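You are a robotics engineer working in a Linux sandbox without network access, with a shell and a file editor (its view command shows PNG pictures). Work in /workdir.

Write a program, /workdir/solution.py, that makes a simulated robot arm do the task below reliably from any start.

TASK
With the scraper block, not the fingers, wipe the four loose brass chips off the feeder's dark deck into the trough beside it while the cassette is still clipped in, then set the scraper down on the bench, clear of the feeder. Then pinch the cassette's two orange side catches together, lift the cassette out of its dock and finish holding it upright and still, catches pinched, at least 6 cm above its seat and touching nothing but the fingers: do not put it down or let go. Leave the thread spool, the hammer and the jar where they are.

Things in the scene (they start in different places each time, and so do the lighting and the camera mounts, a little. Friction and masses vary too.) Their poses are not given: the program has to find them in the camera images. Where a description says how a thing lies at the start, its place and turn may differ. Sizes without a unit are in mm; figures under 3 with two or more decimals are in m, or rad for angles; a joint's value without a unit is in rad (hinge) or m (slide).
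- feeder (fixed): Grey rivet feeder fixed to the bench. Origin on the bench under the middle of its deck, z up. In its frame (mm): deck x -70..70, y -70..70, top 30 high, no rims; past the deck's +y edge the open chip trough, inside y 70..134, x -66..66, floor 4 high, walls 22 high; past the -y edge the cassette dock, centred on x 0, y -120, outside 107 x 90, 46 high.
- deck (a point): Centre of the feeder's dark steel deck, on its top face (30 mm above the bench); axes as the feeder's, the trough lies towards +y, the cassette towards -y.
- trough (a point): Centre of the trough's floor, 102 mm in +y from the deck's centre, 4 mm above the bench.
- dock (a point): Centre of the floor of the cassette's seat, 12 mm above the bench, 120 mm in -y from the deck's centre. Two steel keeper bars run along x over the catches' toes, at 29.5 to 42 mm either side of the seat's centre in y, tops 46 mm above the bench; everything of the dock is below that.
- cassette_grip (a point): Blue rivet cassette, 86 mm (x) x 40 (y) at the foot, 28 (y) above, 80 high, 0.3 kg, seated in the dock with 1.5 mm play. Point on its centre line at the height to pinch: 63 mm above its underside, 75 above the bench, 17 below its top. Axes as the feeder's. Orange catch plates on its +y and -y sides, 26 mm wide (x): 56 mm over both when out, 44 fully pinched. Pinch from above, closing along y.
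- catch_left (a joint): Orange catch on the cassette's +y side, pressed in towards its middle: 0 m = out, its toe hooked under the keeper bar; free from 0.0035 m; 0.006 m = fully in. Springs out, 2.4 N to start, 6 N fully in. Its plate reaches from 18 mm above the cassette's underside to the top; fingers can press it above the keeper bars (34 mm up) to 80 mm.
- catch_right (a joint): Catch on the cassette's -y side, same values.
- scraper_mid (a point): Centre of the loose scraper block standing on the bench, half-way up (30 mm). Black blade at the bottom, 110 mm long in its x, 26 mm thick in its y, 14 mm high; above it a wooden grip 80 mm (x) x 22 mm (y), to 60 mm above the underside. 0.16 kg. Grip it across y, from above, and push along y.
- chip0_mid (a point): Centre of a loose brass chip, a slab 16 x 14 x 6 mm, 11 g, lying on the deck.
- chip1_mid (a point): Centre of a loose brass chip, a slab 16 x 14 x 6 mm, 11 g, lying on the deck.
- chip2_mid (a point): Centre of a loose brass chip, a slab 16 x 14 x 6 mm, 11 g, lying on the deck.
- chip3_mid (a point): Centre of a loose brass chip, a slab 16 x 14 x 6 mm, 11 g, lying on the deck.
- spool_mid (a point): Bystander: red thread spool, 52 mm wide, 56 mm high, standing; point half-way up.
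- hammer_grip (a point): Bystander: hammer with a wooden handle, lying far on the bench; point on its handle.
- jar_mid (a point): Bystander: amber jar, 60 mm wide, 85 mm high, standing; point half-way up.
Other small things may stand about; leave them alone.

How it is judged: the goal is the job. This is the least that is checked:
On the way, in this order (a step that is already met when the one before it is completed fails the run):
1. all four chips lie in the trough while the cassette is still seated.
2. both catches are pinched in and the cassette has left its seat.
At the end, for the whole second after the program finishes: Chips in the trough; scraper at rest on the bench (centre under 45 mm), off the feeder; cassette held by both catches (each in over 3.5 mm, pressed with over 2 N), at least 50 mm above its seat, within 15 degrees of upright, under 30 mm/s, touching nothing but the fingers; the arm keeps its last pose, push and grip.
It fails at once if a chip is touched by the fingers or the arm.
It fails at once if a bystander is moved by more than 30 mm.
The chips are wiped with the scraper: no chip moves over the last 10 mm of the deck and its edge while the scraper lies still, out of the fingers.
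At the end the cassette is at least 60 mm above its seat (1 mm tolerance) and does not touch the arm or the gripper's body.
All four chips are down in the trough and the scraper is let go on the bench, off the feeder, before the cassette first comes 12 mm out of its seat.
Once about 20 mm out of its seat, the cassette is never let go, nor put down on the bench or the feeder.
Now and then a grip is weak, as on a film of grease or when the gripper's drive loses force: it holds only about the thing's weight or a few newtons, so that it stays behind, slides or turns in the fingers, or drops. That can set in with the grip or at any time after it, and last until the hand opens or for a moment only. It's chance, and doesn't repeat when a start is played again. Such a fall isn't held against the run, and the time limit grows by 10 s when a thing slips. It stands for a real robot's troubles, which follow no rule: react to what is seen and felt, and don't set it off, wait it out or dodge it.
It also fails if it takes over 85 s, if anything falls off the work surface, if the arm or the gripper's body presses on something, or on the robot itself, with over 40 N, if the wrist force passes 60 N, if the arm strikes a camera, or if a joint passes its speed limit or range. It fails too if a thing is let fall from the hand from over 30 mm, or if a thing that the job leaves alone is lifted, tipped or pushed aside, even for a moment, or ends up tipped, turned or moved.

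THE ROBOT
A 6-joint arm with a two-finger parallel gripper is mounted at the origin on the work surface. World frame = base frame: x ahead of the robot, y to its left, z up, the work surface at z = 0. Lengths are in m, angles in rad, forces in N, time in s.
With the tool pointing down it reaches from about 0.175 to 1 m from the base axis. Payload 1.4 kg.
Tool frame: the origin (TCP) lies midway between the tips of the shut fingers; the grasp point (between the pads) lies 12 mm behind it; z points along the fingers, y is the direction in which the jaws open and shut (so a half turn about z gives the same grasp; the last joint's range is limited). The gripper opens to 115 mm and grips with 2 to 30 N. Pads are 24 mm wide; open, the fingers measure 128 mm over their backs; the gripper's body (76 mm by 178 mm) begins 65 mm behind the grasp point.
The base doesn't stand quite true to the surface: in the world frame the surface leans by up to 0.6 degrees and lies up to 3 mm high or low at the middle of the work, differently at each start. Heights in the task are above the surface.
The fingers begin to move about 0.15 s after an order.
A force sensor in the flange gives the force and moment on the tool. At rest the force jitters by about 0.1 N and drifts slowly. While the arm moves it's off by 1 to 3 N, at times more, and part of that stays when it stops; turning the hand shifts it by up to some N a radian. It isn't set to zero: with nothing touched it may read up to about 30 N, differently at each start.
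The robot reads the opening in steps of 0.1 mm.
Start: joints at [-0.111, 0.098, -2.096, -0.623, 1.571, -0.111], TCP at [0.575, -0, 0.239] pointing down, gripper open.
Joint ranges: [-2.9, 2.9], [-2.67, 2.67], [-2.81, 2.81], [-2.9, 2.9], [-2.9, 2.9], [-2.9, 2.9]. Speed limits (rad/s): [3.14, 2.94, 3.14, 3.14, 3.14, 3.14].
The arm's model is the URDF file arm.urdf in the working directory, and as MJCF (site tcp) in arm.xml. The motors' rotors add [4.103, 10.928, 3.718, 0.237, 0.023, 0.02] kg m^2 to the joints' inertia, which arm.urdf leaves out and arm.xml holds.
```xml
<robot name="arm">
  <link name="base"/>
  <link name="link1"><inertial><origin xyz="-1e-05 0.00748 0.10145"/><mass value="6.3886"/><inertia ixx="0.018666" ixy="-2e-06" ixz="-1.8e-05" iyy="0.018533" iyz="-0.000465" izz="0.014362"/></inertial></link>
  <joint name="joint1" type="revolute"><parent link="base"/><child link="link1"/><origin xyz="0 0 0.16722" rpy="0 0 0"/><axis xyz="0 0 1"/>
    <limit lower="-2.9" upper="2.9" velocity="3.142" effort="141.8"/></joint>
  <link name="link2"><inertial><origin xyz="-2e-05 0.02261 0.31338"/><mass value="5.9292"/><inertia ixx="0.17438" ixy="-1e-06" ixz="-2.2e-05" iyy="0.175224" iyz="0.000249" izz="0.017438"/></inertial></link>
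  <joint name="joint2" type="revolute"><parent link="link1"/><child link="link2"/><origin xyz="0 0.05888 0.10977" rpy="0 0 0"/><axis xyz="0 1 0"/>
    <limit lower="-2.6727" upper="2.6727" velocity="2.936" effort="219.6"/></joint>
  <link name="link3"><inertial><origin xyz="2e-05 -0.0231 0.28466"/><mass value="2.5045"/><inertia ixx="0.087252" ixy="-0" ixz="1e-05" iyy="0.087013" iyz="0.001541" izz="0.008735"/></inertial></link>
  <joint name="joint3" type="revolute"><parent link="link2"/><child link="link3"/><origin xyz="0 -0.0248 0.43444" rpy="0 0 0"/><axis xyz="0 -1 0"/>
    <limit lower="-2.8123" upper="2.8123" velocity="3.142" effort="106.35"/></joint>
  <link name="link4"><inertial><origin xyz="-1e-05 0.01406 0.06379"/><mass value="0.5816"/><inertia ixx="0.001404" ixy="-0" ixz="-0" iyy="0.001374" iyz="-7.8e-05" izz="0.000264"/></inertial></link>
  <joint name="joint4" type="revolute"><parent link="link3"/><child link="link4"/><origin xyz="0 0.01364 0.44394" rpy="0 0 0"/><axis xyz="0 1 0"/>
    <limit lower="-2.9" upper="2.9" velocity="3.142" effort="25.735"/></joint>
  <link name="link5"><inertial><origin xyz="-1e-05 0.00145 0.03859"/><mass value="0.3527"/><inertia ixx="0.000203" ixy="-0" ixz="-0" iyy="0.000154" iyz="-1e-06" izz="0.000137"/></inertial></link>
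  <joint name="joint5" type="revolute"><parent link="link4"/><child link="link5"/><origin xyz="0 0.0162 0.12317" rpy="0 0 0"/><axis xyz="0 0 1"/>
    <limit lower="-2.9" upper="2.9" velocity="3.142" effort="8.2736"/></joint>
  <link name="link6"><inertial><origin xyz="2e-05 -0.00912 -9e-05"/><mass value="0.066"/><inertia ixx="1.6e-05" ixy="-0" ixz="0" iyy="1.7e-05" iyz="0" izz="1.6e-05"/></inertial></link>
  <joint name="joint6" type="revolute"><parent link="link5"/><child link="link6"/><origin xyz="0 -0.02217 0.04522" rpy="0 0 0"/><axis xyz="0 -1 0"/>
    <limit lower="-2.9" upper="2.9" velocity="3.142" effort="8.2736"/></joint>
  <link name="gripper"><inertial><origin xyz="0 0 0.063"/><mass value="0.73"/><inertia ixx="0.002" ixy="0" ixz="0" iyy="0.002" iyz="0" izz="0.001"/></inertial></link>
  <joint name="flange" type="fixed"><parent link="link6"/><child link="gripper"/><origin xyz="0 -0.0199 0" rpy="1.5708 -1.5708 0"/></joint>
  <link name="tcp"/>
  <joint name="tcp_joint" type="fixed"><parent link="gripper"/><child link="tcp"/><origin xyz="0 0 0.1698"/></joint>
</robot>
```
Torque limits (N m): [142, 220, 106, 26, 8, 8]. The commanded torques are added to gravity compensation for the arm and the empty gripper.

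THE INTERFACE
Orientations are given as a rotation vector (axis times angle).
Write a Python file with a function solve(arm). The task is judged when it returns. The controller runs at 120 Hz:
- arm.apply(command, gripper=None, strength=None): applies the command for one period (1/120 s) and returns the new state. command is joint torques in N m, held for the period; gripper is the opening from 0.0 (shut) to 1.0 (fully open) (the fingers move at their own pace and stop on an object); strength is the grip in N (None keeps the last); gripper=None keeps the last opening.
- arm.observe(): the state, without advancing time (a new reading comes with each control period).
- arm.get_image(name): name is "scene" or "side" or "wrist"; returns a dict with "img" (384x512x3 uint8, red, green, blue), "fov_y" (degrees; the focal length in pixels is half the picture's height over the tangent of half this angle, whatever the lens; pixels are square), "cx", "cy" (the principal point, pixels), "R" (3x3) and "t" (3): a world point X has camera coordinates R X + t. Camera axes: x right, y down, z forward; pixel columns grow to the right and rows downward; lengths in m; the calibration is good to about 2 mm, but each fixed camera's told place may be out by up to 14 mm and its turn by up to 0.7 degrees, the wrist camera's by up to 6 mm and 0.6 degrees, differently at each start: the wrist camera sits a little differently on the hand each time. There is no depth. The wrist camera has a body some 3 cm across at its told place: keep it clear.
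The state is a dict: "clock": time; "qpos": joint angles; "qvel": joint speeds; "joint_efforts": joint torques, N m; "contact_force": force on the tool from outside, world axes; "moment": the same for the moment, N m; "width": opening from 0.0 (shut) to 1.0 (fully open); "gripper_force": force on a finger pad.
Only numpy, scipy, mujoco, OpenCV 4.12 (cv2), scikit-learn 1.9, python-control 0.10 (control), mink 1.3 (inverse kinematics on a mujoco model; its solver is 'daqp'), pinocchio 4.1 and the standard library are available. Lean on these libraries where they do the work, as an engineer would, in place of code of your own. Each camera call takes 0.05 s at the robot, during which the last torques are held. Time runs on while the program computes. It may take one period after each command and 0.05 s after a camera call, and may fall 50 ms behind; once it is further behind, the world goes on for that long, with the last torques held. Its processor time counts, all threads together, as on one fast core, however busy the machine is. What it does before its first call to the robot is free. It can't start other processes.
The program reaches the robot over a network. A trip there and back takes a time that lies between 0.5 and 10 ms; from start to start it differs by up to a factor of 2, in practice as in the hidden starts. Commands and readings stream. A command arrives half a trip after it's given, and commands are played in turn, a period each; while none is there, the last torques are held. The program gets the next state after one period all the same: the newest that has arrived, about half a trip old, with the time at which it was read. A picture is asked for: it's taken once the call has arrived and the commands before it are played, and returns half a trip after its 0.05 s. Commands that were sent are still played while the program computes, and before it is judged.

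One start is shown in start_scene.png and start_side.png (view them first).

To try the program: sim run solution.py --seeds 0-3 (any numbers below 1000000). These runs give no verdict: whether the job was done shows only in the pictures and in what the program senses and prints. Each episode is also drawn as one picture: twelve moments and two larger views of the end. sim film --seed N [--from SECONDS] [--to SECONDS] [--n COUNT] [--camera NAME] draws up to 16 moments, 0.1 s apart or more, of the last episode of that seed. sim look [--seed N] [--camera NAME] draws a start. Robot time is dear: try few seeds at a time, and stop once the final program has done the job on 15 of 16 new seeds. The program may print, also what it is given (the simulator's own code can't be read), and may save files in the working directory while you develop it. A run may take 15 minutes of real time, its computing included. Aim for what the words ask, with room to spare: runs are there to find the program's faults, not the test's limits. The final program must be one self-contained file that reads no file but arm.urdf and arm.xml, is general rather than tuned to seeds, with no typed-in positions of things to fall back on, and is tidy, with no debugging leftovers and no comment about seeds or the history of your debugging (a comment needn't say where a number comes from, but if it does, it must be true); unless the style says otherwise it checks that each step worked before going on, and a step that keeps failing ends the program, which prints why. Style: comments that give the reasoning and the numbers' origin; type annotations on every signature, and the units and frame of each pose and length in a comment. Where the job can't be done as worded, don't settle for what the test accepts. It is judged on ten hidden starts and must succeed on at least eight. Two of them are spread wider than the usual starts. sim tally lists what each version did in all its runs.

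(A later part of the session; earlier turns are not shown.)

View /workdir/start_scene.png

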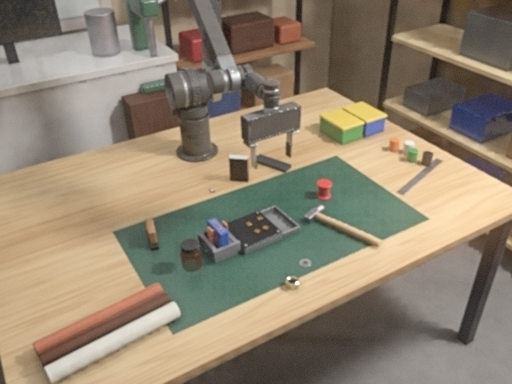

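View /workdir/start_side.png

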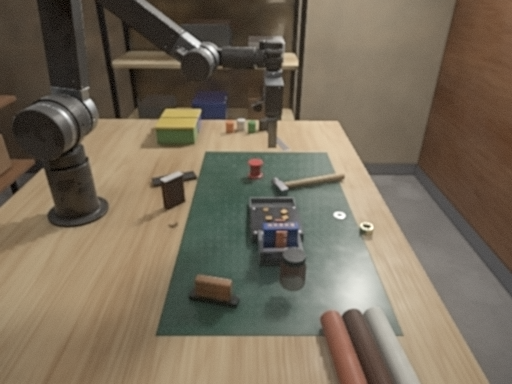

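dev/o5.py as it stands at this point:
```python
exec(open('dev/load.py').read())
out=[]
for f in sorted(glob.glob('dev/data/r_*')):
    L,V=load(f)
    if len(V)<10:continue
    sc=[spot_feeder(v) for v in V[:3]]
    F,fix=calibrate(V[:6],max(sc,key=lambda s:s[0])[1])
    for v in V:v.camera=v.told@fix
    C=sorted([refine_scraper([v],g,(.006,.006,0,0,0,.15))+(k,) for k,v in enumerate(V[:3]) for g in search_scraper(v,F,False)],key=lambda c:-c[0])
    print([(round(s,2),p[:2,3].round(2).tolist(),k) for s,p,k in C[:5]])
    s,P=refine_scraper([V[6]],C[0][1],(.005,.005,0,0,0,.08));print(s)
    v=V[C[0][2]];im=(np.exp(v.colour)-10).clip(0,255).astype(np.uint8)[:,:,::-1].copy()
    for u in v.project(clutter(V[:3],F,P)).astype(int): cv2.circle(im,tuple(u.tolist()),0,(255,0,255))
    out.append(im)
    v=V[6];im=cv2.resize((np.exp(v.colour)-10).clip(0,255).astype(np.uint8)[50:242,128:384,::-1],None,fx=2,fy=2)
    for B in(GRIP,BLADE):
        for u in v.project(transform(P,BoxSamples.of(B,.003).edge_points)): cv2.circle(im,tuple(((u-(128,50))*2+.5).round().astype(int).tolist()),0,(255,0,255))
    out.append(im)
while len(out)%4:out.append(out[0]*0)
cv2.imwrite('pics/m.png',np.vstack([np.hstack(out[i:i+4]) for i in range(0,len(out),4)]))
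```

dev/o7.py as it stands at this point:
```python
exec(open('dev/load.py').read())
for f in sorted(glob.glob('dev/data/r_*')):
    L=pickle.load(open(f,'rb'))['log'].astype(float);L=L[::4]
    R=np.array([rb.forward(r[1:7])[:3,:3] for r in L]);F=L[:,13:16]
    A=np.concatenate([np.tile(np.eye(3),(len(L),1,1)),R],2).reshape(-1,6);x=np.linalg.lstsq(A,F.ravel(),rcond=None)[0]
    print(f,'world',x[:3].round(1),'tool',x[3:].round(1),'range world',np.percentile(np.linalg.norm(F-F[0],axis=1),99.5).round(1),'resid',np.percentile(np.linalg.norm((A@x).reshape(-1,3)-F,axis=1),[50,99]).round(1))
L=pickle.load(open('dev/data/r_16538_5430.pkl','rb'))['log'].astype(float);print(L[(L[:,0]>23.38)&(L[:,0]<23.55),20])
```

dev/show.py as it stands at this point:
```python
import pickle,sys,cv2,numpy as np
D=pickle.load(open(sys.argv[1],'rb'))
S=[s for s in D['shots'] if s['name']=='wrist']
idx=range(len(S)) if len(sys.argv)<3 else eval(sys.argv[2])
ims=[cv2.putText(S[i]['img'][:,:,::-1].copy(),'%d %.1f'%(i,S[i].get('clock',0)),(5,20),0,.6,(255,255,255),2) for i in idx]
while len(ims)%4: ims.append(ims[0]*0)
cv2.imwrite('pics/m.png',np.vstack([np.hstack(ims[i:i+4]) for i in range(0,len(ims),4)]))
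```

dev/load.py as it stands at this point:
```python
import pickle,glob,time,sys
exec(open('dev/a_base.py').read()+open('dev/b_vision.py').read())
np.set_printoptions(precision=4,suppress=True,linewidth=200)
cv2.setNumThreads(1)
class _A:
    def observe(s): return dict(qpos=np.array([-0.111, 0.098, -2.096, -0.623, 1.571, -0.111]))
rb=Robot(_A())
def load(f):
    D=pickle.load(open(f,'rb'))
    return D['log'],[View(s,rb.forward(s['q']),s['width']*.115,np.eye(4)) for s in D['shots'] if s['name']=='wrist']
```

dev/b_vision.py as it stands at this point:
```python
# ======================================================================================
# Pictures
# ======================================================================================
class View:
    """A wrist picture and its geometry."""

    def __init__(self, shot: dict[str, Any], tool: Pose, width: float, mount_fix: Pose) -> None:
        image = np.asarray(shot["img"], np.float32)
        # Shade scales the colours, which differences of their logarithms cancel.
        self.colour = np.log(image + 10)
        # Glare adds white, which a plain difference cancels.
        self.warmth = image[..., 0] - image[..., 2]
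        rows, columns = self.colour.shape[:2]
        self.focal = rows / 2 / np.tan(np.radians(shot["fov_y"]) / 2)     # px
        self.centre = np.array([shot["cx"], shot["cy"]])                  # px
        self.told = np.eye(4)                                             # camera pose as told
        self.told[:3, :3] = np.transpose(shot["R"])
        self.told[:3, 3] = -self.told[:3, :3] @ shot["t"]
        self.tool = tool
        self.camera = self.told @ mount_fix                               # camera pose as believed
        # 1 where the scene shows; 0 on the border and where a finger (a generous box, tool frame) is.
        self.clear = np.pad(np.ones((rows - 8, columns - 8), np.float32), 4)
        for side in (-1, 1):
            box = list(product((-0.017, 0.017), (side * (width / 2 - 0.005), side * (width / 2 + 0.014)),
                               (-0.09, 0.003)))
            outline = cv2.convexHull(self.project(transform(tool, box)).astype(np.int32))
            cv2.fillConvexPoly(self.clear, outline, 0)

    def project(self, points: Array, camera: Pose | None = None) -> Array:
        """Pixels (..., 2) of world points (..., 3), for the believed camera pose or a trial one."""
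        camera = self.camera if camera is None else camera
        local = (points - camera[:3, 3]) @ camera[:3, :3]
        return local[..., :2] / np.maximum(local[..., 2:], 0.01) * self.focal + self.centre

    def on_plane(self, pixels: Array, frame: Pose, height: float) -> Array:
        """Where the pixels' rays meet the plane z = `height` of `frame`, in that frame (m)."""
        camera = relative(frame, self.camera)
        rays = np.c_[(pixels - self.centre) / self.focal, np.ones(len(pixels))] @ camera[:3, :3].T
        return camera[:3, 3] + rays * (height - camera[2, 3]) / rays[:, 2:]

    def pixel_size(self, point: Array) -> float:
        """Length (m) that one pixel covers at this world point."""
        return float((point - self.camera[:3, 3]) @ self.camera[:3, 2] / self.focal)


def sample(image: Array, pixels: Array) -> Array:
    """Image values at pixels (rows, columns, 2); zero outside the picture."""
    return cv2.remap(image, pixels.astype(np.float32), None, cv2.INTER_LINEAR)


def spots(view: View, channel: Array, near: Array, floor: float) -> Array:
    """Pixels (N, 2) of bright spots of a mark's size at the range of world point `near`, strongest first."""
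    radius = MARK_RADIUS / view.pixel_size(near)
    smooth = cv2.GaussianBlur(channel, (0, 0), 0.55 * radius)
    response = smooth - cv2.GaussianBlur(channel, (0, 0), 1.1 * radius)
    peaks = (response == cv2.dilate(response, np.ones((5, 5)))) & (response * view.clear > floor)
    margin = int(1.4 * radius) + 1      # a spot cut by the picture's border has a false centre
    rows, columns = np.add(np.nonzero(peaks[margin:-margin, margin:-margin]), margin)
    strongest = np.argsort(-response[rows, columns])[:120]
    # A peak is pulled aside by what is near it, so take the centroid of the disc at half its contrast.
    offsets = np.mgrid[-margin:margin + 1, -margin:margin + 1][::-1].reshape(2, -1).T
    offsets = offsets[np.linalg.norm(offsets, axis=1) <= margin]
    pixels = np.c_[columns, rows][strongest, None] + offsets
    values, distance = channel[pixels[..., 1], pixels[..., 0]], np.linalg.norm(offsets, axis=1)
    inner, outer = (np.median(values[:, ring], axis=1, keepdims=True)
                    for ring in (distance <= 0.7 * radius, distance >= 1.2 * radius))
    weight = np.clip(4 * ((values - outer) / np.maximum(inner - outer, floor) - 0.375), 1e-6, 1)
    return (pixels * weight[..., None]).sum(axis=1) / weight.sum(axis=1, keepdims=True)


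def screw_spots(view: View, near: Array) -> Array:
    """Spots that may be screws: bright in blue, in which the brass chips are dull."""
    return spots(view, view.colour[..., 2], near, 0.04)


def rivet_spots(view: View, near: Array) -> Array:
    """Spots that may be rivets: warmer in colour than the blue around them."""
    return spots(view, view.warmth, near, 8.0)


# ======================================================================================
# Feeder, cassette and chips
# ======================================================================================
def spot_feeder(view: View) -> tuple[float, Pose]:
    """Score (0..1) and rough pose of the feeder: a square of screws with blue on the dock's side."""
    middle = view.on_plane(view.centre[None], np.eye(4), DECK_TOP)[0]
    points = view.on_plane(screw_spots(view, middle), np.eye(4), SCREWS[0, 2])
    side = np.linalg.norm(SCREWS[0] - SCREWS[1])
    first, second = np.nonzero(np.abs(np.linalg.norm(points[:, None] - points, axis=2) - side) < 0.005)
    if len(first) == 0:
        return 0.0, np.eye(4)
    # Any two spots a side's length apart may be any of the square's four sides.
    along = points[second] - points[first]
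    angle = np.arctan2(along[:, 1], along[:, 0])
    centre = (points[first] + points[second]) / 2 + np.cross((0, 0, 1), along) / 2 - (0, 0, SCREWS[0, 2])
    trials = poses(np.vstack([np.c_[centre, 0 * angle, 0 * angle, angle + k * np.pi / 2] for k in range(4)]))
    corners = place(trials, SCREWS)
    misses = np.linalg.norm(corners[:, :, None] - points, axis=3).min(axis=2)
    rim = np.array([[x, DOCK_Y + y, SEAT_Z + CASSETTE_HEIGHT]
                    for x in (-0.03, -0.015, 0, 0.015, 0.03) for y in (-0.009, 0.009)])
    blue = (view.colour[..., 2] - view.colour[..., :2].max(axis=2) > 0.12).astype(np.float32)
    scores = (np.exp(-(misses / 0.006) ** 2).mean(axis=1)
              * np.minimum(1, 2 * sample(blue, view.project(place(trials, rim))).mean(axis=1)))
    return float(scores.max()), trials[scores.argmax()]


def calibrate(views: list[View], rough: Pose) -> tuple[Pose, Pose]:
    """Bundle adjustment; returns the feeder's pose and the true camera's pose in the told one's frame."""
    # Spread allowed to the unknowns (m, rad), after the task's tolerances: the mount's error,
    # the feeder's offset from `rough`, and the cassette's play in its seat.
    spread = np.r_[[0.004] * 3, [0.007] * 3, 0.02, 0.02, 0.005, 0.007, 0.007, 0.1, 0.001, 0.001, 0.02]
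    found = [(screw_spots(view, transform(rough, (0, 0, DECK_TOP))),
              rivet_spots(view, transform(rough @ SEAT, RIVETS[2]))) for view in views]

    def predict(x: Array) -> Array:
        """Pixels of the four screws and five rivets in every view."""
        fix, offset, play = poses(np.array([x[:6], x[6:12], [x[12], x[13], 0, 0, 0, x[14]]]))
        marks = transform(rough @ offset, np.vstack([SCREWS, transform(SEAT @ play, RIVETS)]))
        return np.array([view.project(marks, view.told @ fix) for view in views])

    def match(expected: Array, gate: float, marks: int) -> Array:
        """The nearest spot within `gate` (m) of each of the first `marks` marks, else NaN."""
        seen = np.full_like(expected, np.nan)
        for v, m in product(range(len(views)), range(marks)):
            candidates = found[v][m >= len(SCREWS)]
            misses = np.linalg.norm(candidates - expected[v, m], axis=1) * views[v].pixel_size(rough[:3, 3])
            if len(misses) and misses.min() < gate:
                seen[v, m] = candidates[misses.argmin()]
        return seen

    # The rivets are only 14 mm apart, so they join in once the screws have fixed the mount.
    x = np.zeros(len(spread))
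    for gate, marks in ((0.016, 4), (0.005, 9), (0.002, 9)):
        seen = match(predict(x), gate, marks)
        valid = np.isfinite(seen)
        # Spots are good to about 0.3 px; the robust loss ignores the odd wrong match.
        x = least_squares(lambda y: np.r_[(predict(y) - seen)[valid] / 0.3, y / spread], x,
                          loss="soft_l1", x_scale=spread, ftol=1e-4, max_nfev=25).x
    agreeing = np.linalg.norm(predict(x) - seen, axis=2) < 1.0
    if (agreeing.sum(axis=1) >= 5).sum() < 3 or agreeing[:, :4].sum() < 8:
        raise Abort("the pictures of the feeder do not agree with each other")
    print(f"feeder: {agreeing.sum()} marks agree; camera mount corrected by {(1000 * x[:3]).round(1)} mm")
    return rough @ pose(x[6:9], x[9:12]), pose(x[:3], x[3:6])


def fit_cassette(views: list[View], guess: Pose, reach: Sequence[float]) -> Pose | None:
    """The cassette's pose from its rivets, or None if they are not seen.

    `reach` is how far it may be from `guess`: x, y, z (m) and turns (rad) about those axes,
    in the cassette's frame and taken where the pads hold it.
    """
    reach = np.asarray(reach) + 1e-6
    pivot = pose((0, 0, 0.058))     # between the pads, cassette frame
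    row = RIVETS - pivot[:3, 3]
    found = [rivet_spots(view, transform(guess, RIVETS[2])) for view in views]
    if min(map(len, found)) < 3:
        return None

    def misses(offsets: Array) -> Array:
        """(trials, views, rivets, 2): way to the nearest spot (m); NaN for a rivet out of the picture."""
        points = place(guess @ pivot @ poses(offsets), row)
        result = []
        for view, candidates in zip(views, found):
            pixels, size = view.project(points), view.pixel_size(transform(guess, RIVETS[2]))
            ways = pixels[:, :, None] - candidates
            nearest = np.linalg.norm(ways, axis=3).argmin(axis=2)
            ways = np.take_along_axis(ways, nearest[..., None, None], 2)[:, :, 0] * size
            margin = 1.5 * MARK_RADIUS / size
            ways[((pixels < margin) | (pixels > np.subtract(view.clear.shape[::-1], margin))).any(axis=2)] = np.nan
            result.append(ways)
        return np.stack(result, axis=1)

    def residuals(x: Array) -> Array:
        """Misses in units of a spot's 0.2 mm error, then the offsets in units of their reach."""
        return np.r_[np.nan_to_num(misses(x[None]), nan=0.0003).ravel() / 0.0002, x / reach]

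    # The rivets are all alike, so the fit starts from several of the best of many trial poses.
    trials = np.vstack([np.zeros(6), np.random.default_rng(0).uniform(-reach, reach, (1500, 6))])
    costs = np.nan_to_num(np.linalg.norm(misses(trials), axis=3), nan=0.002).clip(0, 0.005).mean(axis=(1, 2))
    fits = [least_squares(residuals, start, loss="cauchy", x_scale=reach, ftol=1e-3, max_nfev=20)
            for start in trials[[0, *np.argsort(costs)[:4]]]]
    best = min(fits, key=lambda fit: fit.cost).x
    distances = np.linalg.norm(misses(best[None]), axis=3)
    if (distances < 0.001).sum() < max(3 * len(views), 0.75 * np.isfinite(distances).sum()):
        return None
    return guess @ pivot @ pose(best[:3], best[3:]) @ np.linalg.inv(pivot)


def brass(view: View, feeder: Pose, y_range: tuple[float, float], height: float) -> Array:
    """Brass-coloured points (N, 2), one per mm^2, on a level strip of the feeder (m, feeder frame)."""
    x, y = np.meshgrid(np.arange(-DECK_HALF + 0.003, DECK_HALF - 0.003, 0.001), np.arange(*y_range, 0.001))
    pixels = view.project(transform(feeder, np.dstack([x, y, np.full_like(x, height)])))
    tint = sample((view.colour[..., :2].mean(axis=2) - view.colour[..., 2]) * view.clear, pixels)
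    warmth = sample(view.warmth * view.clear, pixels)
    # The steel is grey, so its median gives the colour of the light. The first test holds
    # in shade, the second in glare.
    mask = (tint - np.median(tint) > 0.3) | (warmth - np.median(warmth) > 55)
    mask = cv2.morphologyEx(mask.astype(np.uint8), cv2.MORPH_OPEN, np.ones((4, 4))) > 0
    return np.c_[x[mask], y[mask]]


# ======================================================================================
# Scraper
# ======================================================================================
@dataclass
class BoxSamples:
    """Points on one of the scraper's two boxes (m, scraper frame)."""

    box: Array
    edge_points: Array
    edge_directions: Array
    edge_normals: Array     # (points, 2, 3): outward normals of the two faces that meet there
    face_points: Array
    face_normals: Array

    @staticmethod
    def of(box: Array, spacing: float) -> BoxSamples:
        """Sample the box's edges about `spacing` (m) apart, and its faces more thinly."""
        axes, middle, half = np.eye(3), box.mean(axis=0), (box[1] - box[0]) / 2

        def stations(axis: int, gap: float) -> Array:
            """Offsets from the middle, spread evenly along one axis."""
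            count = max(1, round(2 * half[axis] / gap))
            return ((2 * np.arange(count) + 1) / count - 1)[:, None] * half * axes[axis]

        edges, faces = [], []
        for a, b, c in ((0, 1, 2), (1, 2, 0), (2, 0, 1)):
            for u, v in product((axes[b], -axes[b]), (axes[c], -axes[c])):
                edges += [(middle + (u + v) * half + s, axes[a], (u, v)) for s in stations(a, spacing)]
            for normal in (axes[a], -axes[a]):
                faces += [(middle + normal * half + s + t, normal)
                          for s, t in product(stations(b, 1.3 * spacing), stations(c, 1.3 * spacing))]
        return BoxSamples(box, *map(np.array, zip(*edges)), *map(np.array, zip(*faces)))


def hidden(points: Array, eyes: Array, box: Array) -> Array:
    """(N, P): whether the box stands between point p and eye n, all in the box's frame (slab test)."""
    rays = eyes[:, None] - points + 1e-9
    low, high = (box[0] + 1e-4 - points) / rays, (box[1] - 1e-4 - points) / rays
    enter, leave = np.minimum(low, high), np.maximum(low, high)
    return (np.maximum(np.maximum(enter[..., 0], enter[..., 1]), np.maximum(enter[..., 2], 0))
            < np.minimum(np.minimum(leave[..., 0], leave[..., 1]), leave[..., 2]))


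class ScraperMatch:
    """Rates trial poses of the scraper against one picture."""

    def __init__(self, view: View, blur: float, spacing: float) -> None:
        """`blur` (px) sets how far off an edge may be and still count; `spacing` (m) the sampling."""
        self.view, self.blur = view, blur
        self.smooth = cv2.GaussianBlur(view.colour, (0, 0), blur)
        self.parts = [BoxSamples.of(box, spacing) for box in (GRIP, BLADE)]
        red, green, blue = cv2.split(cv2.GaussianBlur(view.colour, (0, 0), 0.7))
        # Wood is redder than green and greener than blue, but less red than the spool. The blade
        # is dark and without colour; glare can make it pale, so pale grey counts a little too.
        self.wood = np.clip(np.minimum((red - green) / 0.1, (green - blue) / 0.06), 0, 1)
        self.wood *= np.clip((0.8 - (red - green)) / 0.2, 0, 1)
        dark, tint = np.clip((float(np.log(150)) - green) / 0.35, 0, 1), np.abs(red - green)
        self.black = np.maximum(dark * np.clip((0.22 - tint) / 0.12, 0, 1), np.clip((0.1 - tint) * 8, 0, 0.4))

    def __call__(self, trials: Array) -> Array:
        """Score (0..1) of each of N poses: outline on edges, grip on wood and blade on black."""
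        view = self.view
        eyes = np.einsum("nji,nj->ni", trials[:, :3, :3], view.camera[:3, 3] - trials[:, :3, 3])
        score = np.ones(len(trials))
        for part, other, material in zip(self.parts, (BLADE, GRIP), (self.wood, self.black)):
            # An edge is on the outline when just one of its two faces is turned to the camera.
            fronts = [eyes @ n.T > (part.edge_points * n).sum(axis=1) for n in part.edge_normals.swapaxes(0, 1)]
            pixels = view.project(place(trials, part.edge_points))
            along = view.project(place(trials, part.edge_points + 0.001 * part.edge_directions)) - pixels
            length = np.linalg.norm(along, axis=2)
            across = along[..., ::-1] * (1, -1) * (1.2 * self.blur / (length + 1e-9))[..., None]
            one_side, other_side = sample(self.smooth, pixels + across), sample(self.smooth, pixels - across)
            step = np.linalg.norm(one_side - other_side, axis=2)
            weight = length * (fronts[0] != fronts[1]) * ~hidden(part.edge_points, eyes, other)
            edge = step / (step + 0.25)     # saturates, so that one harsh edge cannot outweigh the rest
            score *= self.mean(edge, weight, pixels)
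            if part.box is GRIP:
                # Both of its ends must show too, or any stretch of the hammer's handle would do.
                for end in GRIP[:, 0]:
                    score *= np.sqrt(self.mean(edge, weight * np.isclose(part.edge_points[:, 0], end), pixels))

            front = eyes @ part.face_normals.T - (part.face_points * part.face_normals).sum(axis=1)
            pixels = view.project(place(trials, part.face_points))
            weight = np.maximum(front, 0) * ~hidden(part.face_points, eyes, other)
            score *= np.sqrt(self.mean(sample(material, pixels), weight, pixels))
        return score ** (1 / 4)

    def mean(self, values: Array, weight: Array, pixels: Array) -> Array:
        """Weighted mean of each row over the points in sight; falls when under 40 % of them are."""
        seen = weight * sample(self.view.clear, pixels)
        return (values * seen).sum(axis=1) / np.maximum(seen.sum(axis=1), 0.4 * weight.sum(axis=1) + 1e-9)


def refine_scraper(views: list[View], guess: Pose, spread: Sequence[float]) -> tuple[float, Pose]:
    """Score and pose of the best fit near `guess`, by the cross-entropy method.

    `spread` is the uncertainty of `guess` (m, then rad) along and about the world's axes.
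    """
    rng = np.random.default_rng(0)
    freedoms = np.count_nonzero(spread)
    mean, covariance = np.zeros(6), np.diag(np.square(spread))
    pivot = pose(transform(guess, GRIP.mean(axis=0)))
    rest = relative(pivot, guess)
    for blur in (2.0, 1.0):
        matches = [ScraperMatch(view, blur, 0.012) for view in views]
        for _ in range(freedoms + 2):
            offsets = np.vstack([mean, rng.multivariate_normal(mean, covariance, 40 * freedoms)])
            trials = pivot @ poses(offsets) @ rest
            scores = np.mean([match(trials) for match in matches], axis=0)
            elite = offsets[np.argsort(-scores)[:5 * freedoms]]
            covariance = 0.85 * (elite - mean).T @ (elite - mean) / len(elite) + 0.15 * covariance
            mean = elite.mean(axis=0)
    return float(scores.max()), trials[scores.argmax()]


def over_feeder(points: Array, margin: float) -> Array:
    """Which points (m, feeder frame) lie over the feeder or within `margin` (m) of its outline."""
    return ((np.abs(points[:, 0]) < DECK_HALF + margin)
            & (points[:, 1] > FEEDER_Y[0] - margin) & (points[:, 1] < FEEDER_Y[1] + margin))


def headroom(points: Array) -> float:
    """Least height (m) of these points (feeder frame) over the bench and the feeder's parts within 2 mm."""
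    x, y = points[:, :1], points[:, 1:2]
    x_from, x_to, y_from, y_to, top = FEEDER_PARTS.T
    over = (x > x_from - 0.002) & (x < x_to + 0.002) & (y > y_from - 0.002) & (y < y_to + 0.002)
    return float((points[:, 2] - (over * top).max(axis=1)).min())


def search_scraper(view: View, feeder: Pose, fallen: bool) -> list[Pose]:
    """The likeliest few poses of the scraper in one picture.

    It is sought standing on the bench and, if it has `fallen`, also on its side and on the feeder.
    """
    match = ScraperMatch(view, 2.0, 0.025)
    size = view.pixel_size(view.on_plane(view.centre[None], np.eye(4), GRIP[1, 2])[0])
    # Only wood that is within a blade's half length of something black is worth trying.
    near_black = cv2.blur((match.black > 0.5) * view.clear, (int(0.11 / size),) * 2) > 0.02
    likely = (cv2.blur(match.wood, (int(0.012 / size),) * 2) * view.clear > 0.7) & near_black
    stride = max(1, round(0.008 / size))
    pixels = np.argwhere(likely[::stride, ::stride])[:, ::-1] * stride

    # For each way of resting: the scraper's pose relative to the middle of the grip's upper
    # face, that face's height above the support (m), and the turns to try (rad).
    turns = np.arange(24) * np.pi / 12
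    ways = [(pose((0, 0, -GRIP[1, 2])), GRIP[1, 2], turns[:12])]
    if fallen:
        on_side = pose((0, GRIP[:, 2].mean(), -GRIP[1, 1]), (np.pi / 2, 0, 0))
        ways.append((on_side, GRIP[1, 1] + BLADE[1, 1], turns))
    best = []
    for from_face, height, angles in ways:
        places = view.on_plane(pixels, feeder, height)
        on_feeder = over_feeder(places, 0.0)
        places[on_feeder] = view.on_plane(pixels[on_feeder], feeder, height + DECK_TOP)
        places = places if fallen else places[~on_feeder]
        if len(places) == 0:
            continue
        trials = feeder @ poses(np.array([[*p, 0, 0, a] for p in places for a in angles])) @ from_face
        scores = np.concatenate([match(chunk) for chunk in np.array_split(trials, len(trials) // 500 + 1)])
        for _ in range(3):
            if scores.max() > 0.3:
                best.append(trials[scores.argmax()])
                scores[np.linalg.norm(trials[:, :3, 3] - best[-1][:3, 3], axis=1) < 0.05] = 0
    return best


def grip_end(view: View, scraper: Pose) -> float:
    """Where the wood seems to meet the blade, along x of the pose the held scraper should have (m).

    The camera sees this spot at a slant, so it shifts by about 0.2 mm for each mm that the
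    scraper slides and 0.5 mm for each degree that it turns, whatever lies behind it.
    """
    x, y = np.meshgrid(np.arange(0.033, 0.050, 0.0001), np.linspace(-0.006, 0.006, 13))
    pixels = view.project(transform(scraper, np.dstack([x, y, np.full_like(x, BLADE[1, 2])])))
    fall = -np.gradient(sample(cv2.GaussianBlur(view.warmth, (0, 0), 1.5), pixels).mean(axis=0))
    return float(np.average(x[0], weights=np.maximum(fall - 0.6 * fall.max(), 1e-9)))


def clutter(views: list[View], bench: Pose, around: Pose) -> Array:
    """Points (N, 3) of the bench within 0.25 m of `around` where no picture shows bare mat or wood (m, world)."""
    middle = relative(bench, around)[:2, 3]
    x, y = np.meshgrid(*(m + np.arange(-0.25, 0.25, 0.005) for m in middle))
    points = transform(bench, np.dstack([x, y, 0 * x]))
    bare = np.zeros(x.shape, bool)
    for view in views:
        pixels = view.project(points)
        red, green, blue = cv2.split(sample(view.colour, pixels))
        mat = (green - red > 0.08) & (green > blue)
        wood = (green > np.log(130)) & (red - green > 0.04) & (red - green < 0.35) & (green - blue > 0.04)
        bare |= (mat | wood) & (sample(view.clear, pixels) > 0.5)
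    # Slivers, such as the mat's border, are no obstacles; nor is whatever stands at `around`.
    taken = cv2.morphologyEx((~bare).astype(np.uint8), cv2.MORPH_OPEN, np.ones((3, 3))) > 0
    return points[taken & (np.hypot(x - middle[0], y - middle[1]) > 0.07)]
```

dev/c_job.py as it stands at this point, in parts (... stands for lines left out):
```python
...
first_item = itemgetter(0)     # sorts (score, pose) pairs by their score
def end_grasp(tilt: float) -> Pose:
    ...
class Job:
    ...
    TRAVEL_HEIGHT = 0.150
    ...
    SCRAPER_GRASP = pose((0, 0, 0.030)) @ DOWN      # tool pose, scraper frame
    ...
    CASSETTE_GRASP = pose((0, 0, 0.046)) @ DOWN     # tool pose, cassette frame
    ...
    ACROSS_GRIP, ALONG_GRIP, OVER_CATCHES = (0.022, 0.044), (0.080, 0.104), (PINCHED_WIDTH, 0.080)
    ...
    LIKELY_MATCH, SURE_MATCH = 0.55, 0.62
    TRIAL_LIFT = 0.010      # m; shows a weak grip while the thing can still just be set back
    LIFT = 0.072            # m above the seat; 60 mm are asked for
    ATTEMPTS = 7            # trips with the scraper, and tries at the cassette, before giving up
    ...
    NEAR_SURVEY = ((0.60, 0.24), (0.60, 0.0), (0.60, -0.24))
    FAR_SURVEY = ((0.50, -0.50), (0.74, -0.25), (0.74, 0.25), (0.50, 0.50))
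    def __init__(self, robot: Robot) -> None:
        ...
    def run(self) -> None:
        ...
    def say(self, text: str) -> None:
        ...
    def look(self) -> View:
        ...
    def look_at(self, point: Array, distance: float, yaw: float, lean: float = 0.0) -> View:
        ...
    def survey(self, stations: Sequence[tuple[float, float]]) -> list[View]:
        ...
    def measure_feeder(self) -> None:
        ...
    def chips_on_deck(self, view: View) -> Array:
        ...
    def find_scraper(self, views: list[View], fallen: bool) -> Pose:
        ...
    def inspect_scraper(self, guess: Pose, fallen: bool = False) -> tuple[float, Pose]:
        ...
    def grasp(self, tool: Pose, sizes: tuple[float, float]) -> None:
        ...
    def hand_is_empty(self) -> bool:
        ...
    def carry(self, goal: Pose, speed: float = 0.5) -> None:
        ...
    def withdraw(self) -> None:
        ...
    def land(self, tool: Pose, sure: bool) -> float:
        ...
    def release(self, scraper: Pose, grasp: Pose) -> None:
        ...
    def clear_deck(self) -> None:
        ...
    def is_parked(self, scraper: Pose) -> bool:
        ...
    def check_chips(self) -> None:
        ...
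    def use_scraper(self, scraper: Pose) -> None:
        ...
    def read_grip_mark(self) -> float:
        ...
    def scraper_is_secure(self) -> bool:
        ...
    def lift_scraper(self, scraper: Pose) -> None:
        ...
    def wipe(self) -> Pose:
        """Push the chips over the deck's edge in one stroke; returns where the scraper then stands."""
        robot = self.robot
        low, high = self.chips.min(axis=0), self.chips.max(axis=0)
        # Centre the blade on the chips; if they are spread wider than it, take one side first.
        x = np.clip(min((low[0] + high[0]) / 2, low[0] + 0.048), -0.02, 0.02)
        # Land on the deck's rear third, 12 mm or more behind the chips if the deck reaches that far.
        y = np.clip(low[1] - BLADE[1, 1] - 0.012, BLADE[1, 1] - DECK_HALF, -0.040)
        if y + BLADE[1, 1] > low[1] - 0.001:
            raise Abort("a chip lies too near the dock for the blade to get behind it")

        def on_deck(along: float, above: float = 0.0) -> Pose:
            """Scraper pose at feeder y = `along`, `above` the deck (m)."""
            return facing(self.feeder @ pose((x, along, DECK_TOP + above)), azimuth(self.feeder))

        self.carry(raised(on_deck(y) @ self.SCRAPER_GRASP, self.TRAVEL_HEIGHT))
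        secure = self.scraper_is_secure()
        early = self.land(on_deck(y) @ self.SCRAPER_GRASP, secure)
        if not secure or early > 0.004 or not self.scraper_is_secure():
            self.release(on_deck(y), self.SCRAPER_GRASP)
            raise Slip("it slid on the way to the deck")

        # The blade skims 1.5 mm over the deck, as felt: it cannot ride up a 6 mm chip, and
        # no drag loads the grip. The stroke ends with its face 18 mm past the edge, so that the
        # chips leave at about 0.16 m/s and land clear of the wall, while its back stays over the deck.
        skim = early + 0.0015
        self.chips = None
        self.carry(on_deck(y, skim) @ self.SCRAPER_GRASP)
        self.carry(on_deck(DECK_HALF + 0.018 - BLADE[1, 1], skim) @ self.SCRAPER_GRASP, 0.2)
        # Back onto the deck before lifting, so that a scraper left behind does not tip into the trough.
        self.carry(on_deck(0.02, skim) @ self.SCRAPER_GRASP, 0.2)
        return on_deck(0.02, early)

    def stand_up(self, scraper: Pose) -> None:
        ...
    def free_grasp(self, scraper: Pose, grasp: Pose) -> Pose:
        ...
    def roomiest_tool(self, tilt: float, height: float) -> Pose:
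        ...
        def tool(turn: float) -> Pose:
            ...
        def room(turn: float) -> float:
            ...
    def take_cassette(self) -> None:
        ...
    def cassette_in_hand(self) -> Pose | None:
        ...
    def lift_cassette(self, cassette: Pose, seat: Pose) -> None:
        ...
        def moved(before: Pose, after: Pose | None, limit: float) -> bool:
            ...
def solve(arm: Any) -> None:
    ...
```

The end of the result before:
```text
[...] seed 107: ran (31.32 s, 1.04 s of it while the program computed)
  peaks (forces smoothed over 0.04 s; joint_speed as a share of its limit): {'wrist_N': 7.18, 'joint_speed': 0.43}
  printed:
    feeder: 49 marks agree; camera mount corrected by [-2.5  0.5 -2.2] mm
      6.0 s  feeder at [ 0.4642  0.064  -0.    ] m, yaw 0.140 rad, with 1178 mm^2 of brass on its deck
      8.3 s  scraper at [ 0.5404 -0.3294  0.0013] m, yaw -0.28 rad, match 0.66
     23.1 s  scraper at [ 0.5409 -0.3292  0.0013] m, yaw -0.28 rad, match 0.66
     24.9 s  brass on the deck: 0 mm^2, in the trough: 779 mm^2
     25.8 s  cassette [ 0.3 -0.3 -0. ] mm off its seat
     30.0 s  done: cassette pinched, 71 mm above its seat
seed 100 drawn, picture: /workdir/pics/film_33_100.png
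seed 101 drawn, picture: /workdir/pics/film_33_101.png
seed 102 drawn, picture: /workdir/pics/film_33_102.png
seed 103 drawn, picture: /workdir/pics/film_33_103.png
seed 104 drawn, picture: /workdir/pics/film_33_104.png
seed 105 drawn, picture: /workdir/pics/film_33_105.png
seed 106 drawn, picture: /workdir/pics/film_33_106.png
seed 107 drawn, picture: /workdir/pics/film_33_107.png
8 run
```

```bash
cd /workdir; wc -l solution.py; sim film --seed 106 --from 8.4 --to 28.5 --n 12 --camera wrist
```

View /workdir/pics/film_33_106.png

```text
1207 solution.py
picture: /workdir/pics/part_1_106.png
```

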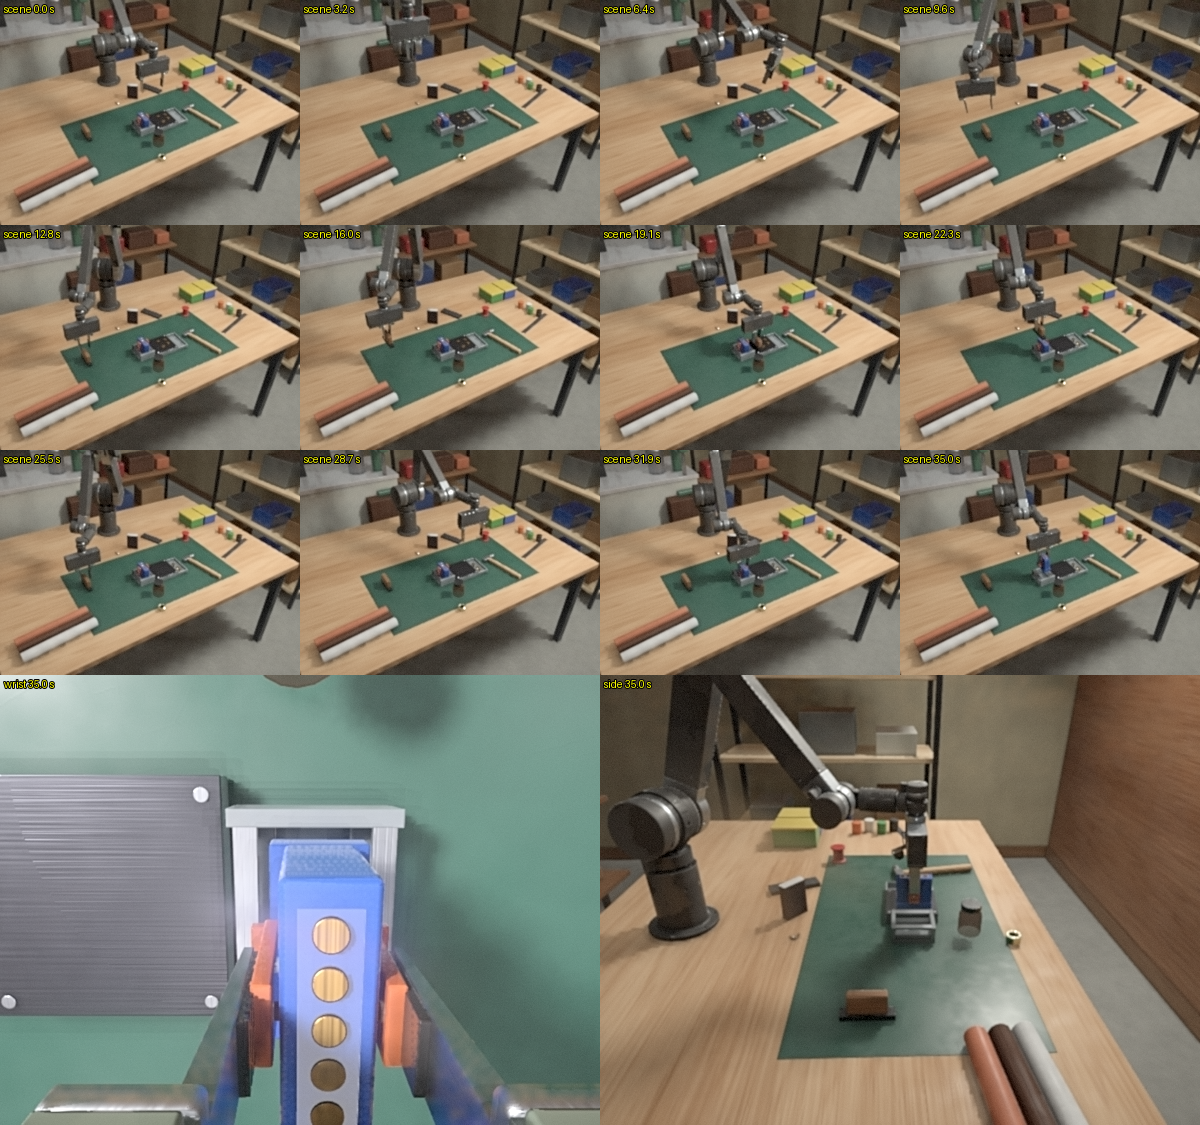

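```bash
cd /workdir; cat > dev/o9.py <<'E'
exec(open('dev/load.py').read())
import io,contextlib
for f in sorted(glob.glob('dev/data/r_17*'))+glob.glob('dev/data/r_168*'):
    L,V=load(f)
    with contextlib.redirect_stdout(io.StringIO()): F,fix=calibrate(V[:6],max([spot_feeder(v) for v in V[:3]],key=lambda s:s[0])[1])
    for v in V:v.camera=v.told@fix
    S=max([refine_scraper([v],g,(.006,.006,0,0,0,.15)) for v in V[:3] for g in search_scraper(v,F,False)],key=lambda c:c[0])[1]
    C=[refine_scraper([v],g,(.008,.008,0,0,0,.15)) for v in V[3:7] for g in search_scraper(v,F,False) if np.linalg.norm(g[:2,3]-S[:2,3])>.09]
    print([(round(s,2),p[:2,3].round(2).tolist()) for s,p in sorted(C,key=lambda c:-c[0])[:3]])
E
python dev/o9.py
```

```text
[(0.43, [0.28, 0.04]), (0.37, [0.32, 0.1]), (0.3, [0.22, 0.1])]
[(0.38, [0.6, 0.21]), (0.36, [0.64, -0.21]), (0.32, [0.6, -0.1])]
[(0.43, [0.28, 0.04]), (0.37, [0.32, 0.1]), (0.3, [0.22, 0.1])]
[(0.47, [0.52, -0.15]), (0.38, [0.28, 0.04]), (0.37, [0.32, 0.1])]
[(0.4, [0.28, 0.05]), (0.39, [0.32, 0.1])]
[(0.41, [0.32, 0.1]), (0.4, [0.65, 0.17])]
[(0.34, [0.24, 0.1]), (0.31, [0.28, 0.19]), (0.29, [0.26, 0.53])]
[(0.37, [0.71, 0.13]), (0.34, [0.32, 0.1]), (0.3, [0.31, 0.22])]
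[(0.66, [0.29, 0.07]), (0.5, [0.32, 0.02]), (0.38, [0.33, -0.04])]
[(0.53, [0.27, 0.05]), (0.42, [0.32, 0.02]), (0.38, [0.32, 0.1])]
[(0.36, [0.69, -0.25]), (0.35, [0.68, -0.24])]
[(0.44, [0.59, -0.24]), (0.31, [0.64, 0.07]), (0.3, [0.72, -0.38])]
[(0.48, [0.61, -0.13])]
```

```bash
cd /workdir; cat > dev/o10.py <<'E'
exec(open('dev/load.py').read())
f=sorted(glob.glob('dev/data/r_17*'))[8];L,V=load(f)
F,fix=calibrate(V[:6],max([spot_feeder(v) for v in V[:3]],key=lambda s:s[0])[1])
for v in V:v.camera=v.told@fix
C=[refine_scraper([v],g,(.008,.008,0,0,0,.15))+(v,) for v in V[3:7] for g in search_scraper(v,F,False) if np.linalg.norm(g[:2,3]-(.29,.07))<.05]
s,P,v=max(C,key=lambda c:c[0]);print(f,s)
im=cv2.resize(((np.exp(v.colour)-10)*(.6+.4*v.clear[...,None])).clip(0,255).astype(np.uint8)[:,:,::-1],None,fx=2,fy=2)
for B in(GRIP,BLADE):
    for u in v.project(transform(P,BoxSamples.of(B,.003).edge_points)): cv2.circle(im,tuple((u*2).round().astype(int).tolist()),1,(255,0,255))
cv2.imwrite('pics/m.png',im)
E
python dev/o10.py
```

View /workdir/pics/m.png

```text
feeder: 48 marks agree; camera mount corrected by [-1.  -1.4 -2.5] mm
dev/data/r_17551_1135.pkl 0.6642206607479638
```

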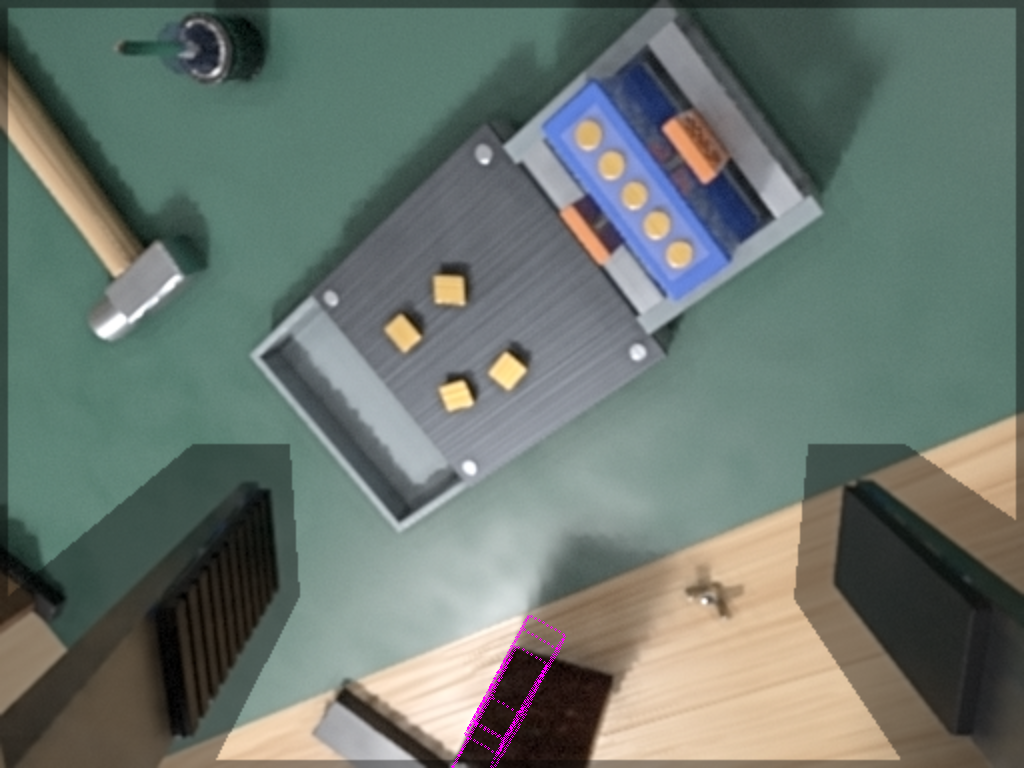

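```bash
cd /workdir; python - <<'E'
def rep(s,a,b):
    assert s.count(a)==1,(s.count(a),a); return s.replace(a,b)
b=open('dev/b_vision.py').read()
b=rep(b,'''but less red than the spool. The blade
        # is dark and without colour; glare can make it pale, so pale grey counts a little too.''','''but neither as red as the spool nor nearly
        # black. The blade is dark and without colour; glare can pale it, so pale grey counts a little.''')
b=rep(b,"(0.8 - (red - green)) / 0.2, 0, 1)\n","(0.8 - (red - green)) / 0.2, 0, 1) * np.clip((red - np.log(60)) / 0.35, 0, 1)\n")
open('dev/b_vision.py','w').write(b)
c=open('dev/c_job.py').read()
c=rep(c,'''in one stroke; returns where the scraper then stands."""
        robot = self.robot
''','''in one stroke; returns where the scraper then stands."""
''')
open('dev/c_job.py','w').write(c)
E
python dev/o9.py > /tmp/a & python dev/o5.py | grep -v feeder; wait; cat /tmp/a
```

```text
[(0.63, [0.41, 0.36], 0), (0.53, [0.42, 0.36], 1), (0.48, [0.68, 0.16], 0), (0.47, [0.68, 0.14], 1), (0.45, [0.73, -0.47], 2)]
0.7184355183103391
[(0.65, [0.55, -0.4], 2), (0.48, [0.74, -0.53], 2), (0.47, [0.71, -0.44], 2), (0.43, [0.62, 0.21], 0), (0.41, [0.73, 0.19], 0)]
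0.6484621804482793
[(0.62, [0.49, -0.32], 2), (0.54, [0.49, -0.32], 1), (0.49, [0.71, -0.44], 2), (0.48, [0.74, 0.09], 0), (0.47, [0.69, 0.11], 0)]
0.7071149275497504
[(0.7, [0.41, 0.3], 0), (0.47, [0.75, 0.18], 0), (0.46, [0.74, -0.54], 2), (0.46, [0.68, 0.16], 1), (0.46, [0.69, 0.17], 0)]
0.7325380670175328
[(0.63, [0.39, -0.45], 2), (0.46, [0.74, 0.18], 0), (0.46, [0.68, 0.19], 0), (0.44, [0.71, -0.44], 2), (0.42, [0.68, 0.19], 1)]
0.6857766374075266
[(0.61, [0.52, -0.38], 2), (0.43, [0.67, 0.24], 1), (0.43, [0.75, 0.19], 1), (0.43, [0.76, 0.2], 0), (0.41, [0.7, 0.22], 0)]
0.670798299190752
[(0.62, [0.49, 0.34], 0), (0.62, [0.49, 0.34], 1), (0.48, [0.68, 0.12], 1), (0.47, [0.74, 0.12], 0), (0.46, [0.71, -0.44], 2)]
0.7138963987537464
[(0.65, [0.56, 0.29], 0), (0.61, [0.56, 0.29], 1), (0.47, [0.71, 0.14], 0), (0.46, [0.71, -0.44], 2), (0.46, [0.28, 0.06], 0)]
0.7118118307964891
[(0.63, [0.46, 0.36], 1), (0.59, [0.46, 0.36], 0), (0.54, [0.62, 0.27], 0), (0.49, [0.71, -0.44], 2), (0.47, [0.62, 0.26], 1)]
0.7311168703157773
[(0.63, [0.55, 0.29], 0), (0.61, [0.56, 0.29], 1), (0.47, [0.71, 0.14], 0), (0.47, [0.71, -0.44], 2), (0.46, [0.28, 0.05], 0)]
0.7167548156662277
[(0.65, [0.6, 0.37], 0), (0.64, [0.6, 0.37], 1), (0.52, [0.74, 0.21], 0), (0.52, [0.72, -0.47], 2), (0.47, [0.73, 0.2], 1)]
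0.7221197135879296
[(0.63, [0.36, -0.33], 1), (0.46, [0.74, 0.19], 0), (0.45, [0.73, -0.47], 2), (0.44, [0.6, 0.19], 0), (0.41, [0.74, 0.18], 1)]
0.7021723598022431
[(0.73, [0.52, 0.24], 0), (0.62, [0.52, 0.24], 1), (0.5, [0.71, -0.44], 2), (0.48, [0.74, 0.19], 0), (0.46, [0.28, 0.05], 0)]
0.7258818587966972
[(0.62, [0.34, 0.39], 1), (0.61, [0.34, 0.39], 0), (0.5, [0.68, 0.22], 0), (0.48, [0.71, -0.44], 2), (0.46, [0.73, -0.47], 2)]
0.6964302484822325
[(0.59, [0.37, -0.43], 2), (0.5, [0.72, -0.47], 2), (0.46, [0.69, 0.16], 0), (0.45, [0.74, -0.54], 2), (0.43, [0.71, 0.14], 1)]
0.6627088812362375
[(0.61, [0.54, 0.44], 0), (0.5, [0.69, 0.11], 1), (0.48, [0.71, -0.44], 2), (0.47, [0.74, 0.12], 1), (0.46, [0.3, 0.09], 2)]
0.7335039529988513
[(0.7, [0.52, 0.29], 0), (0.62, [0.52, 0.29], 1), (0.5, [0.74, 0.2], 0), (0.46, [0.73, -0.47], 2), (0.44, [0.28, 0.06], 0)]
0.750469668768434
[(0.69, [0.54, -0.31], 1), (0.68, [0.54, -0.32], 2), (0.51, [0.63, 0.25], 0), (0.48, [0.22, 0.25], 1), (0.47, [0.72, 0.23], 0)]
0.7160854111467492
[(0.37, [0.32, 0.1]), (0.34, [0.29, 0.21]), (0.33, [0.2, 0.11])]
[(0.38, [0.6, 0.21]), (0.35, [0.33, 0.1]), (0.34, [0.63, -0.21])]
[(0.37, [0.32, 0.1]), (0.36, [0.29, 0.2]), (0.33, [0.2, 0.11])]
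[(0.47, [0.52, -0.15]), (0.42, [0.71, 0.2]), (0.37, [0.32, 0.1])]
[(0.42, [0.31, 0.09])]
[(0.41, [0.32, 0.1]), (0.4, [0.65, 0.17])]
[(0.34, [0.24, 0.1]), (0.31, [0.28, 0.18]), (0.28, [0.25, 0.54])]
[(0.37, [0.71, 0.13]), (0.34, [0.32, 0.1]), (0.3, [0.31, 0.22])]
[(0.42, [0.32, 0.1]), (0.41, [0.32, -0.01]), (0.36, [0.28, -0.04])]
[(0.38, [0.32, 0.11]), (0.34, [0.31, 0.23]), (0.31, [0.67, -0.08])]
[(0.38, [0.69, -0.26]), (0.35, [0.68, -0.24])]
[(0.44, [0.59, -0.24]), (0.31, [0.64, 0.07]), (0.3, [0.72, -0.38])]
[(0.48, [0.61, -0.13])]
```

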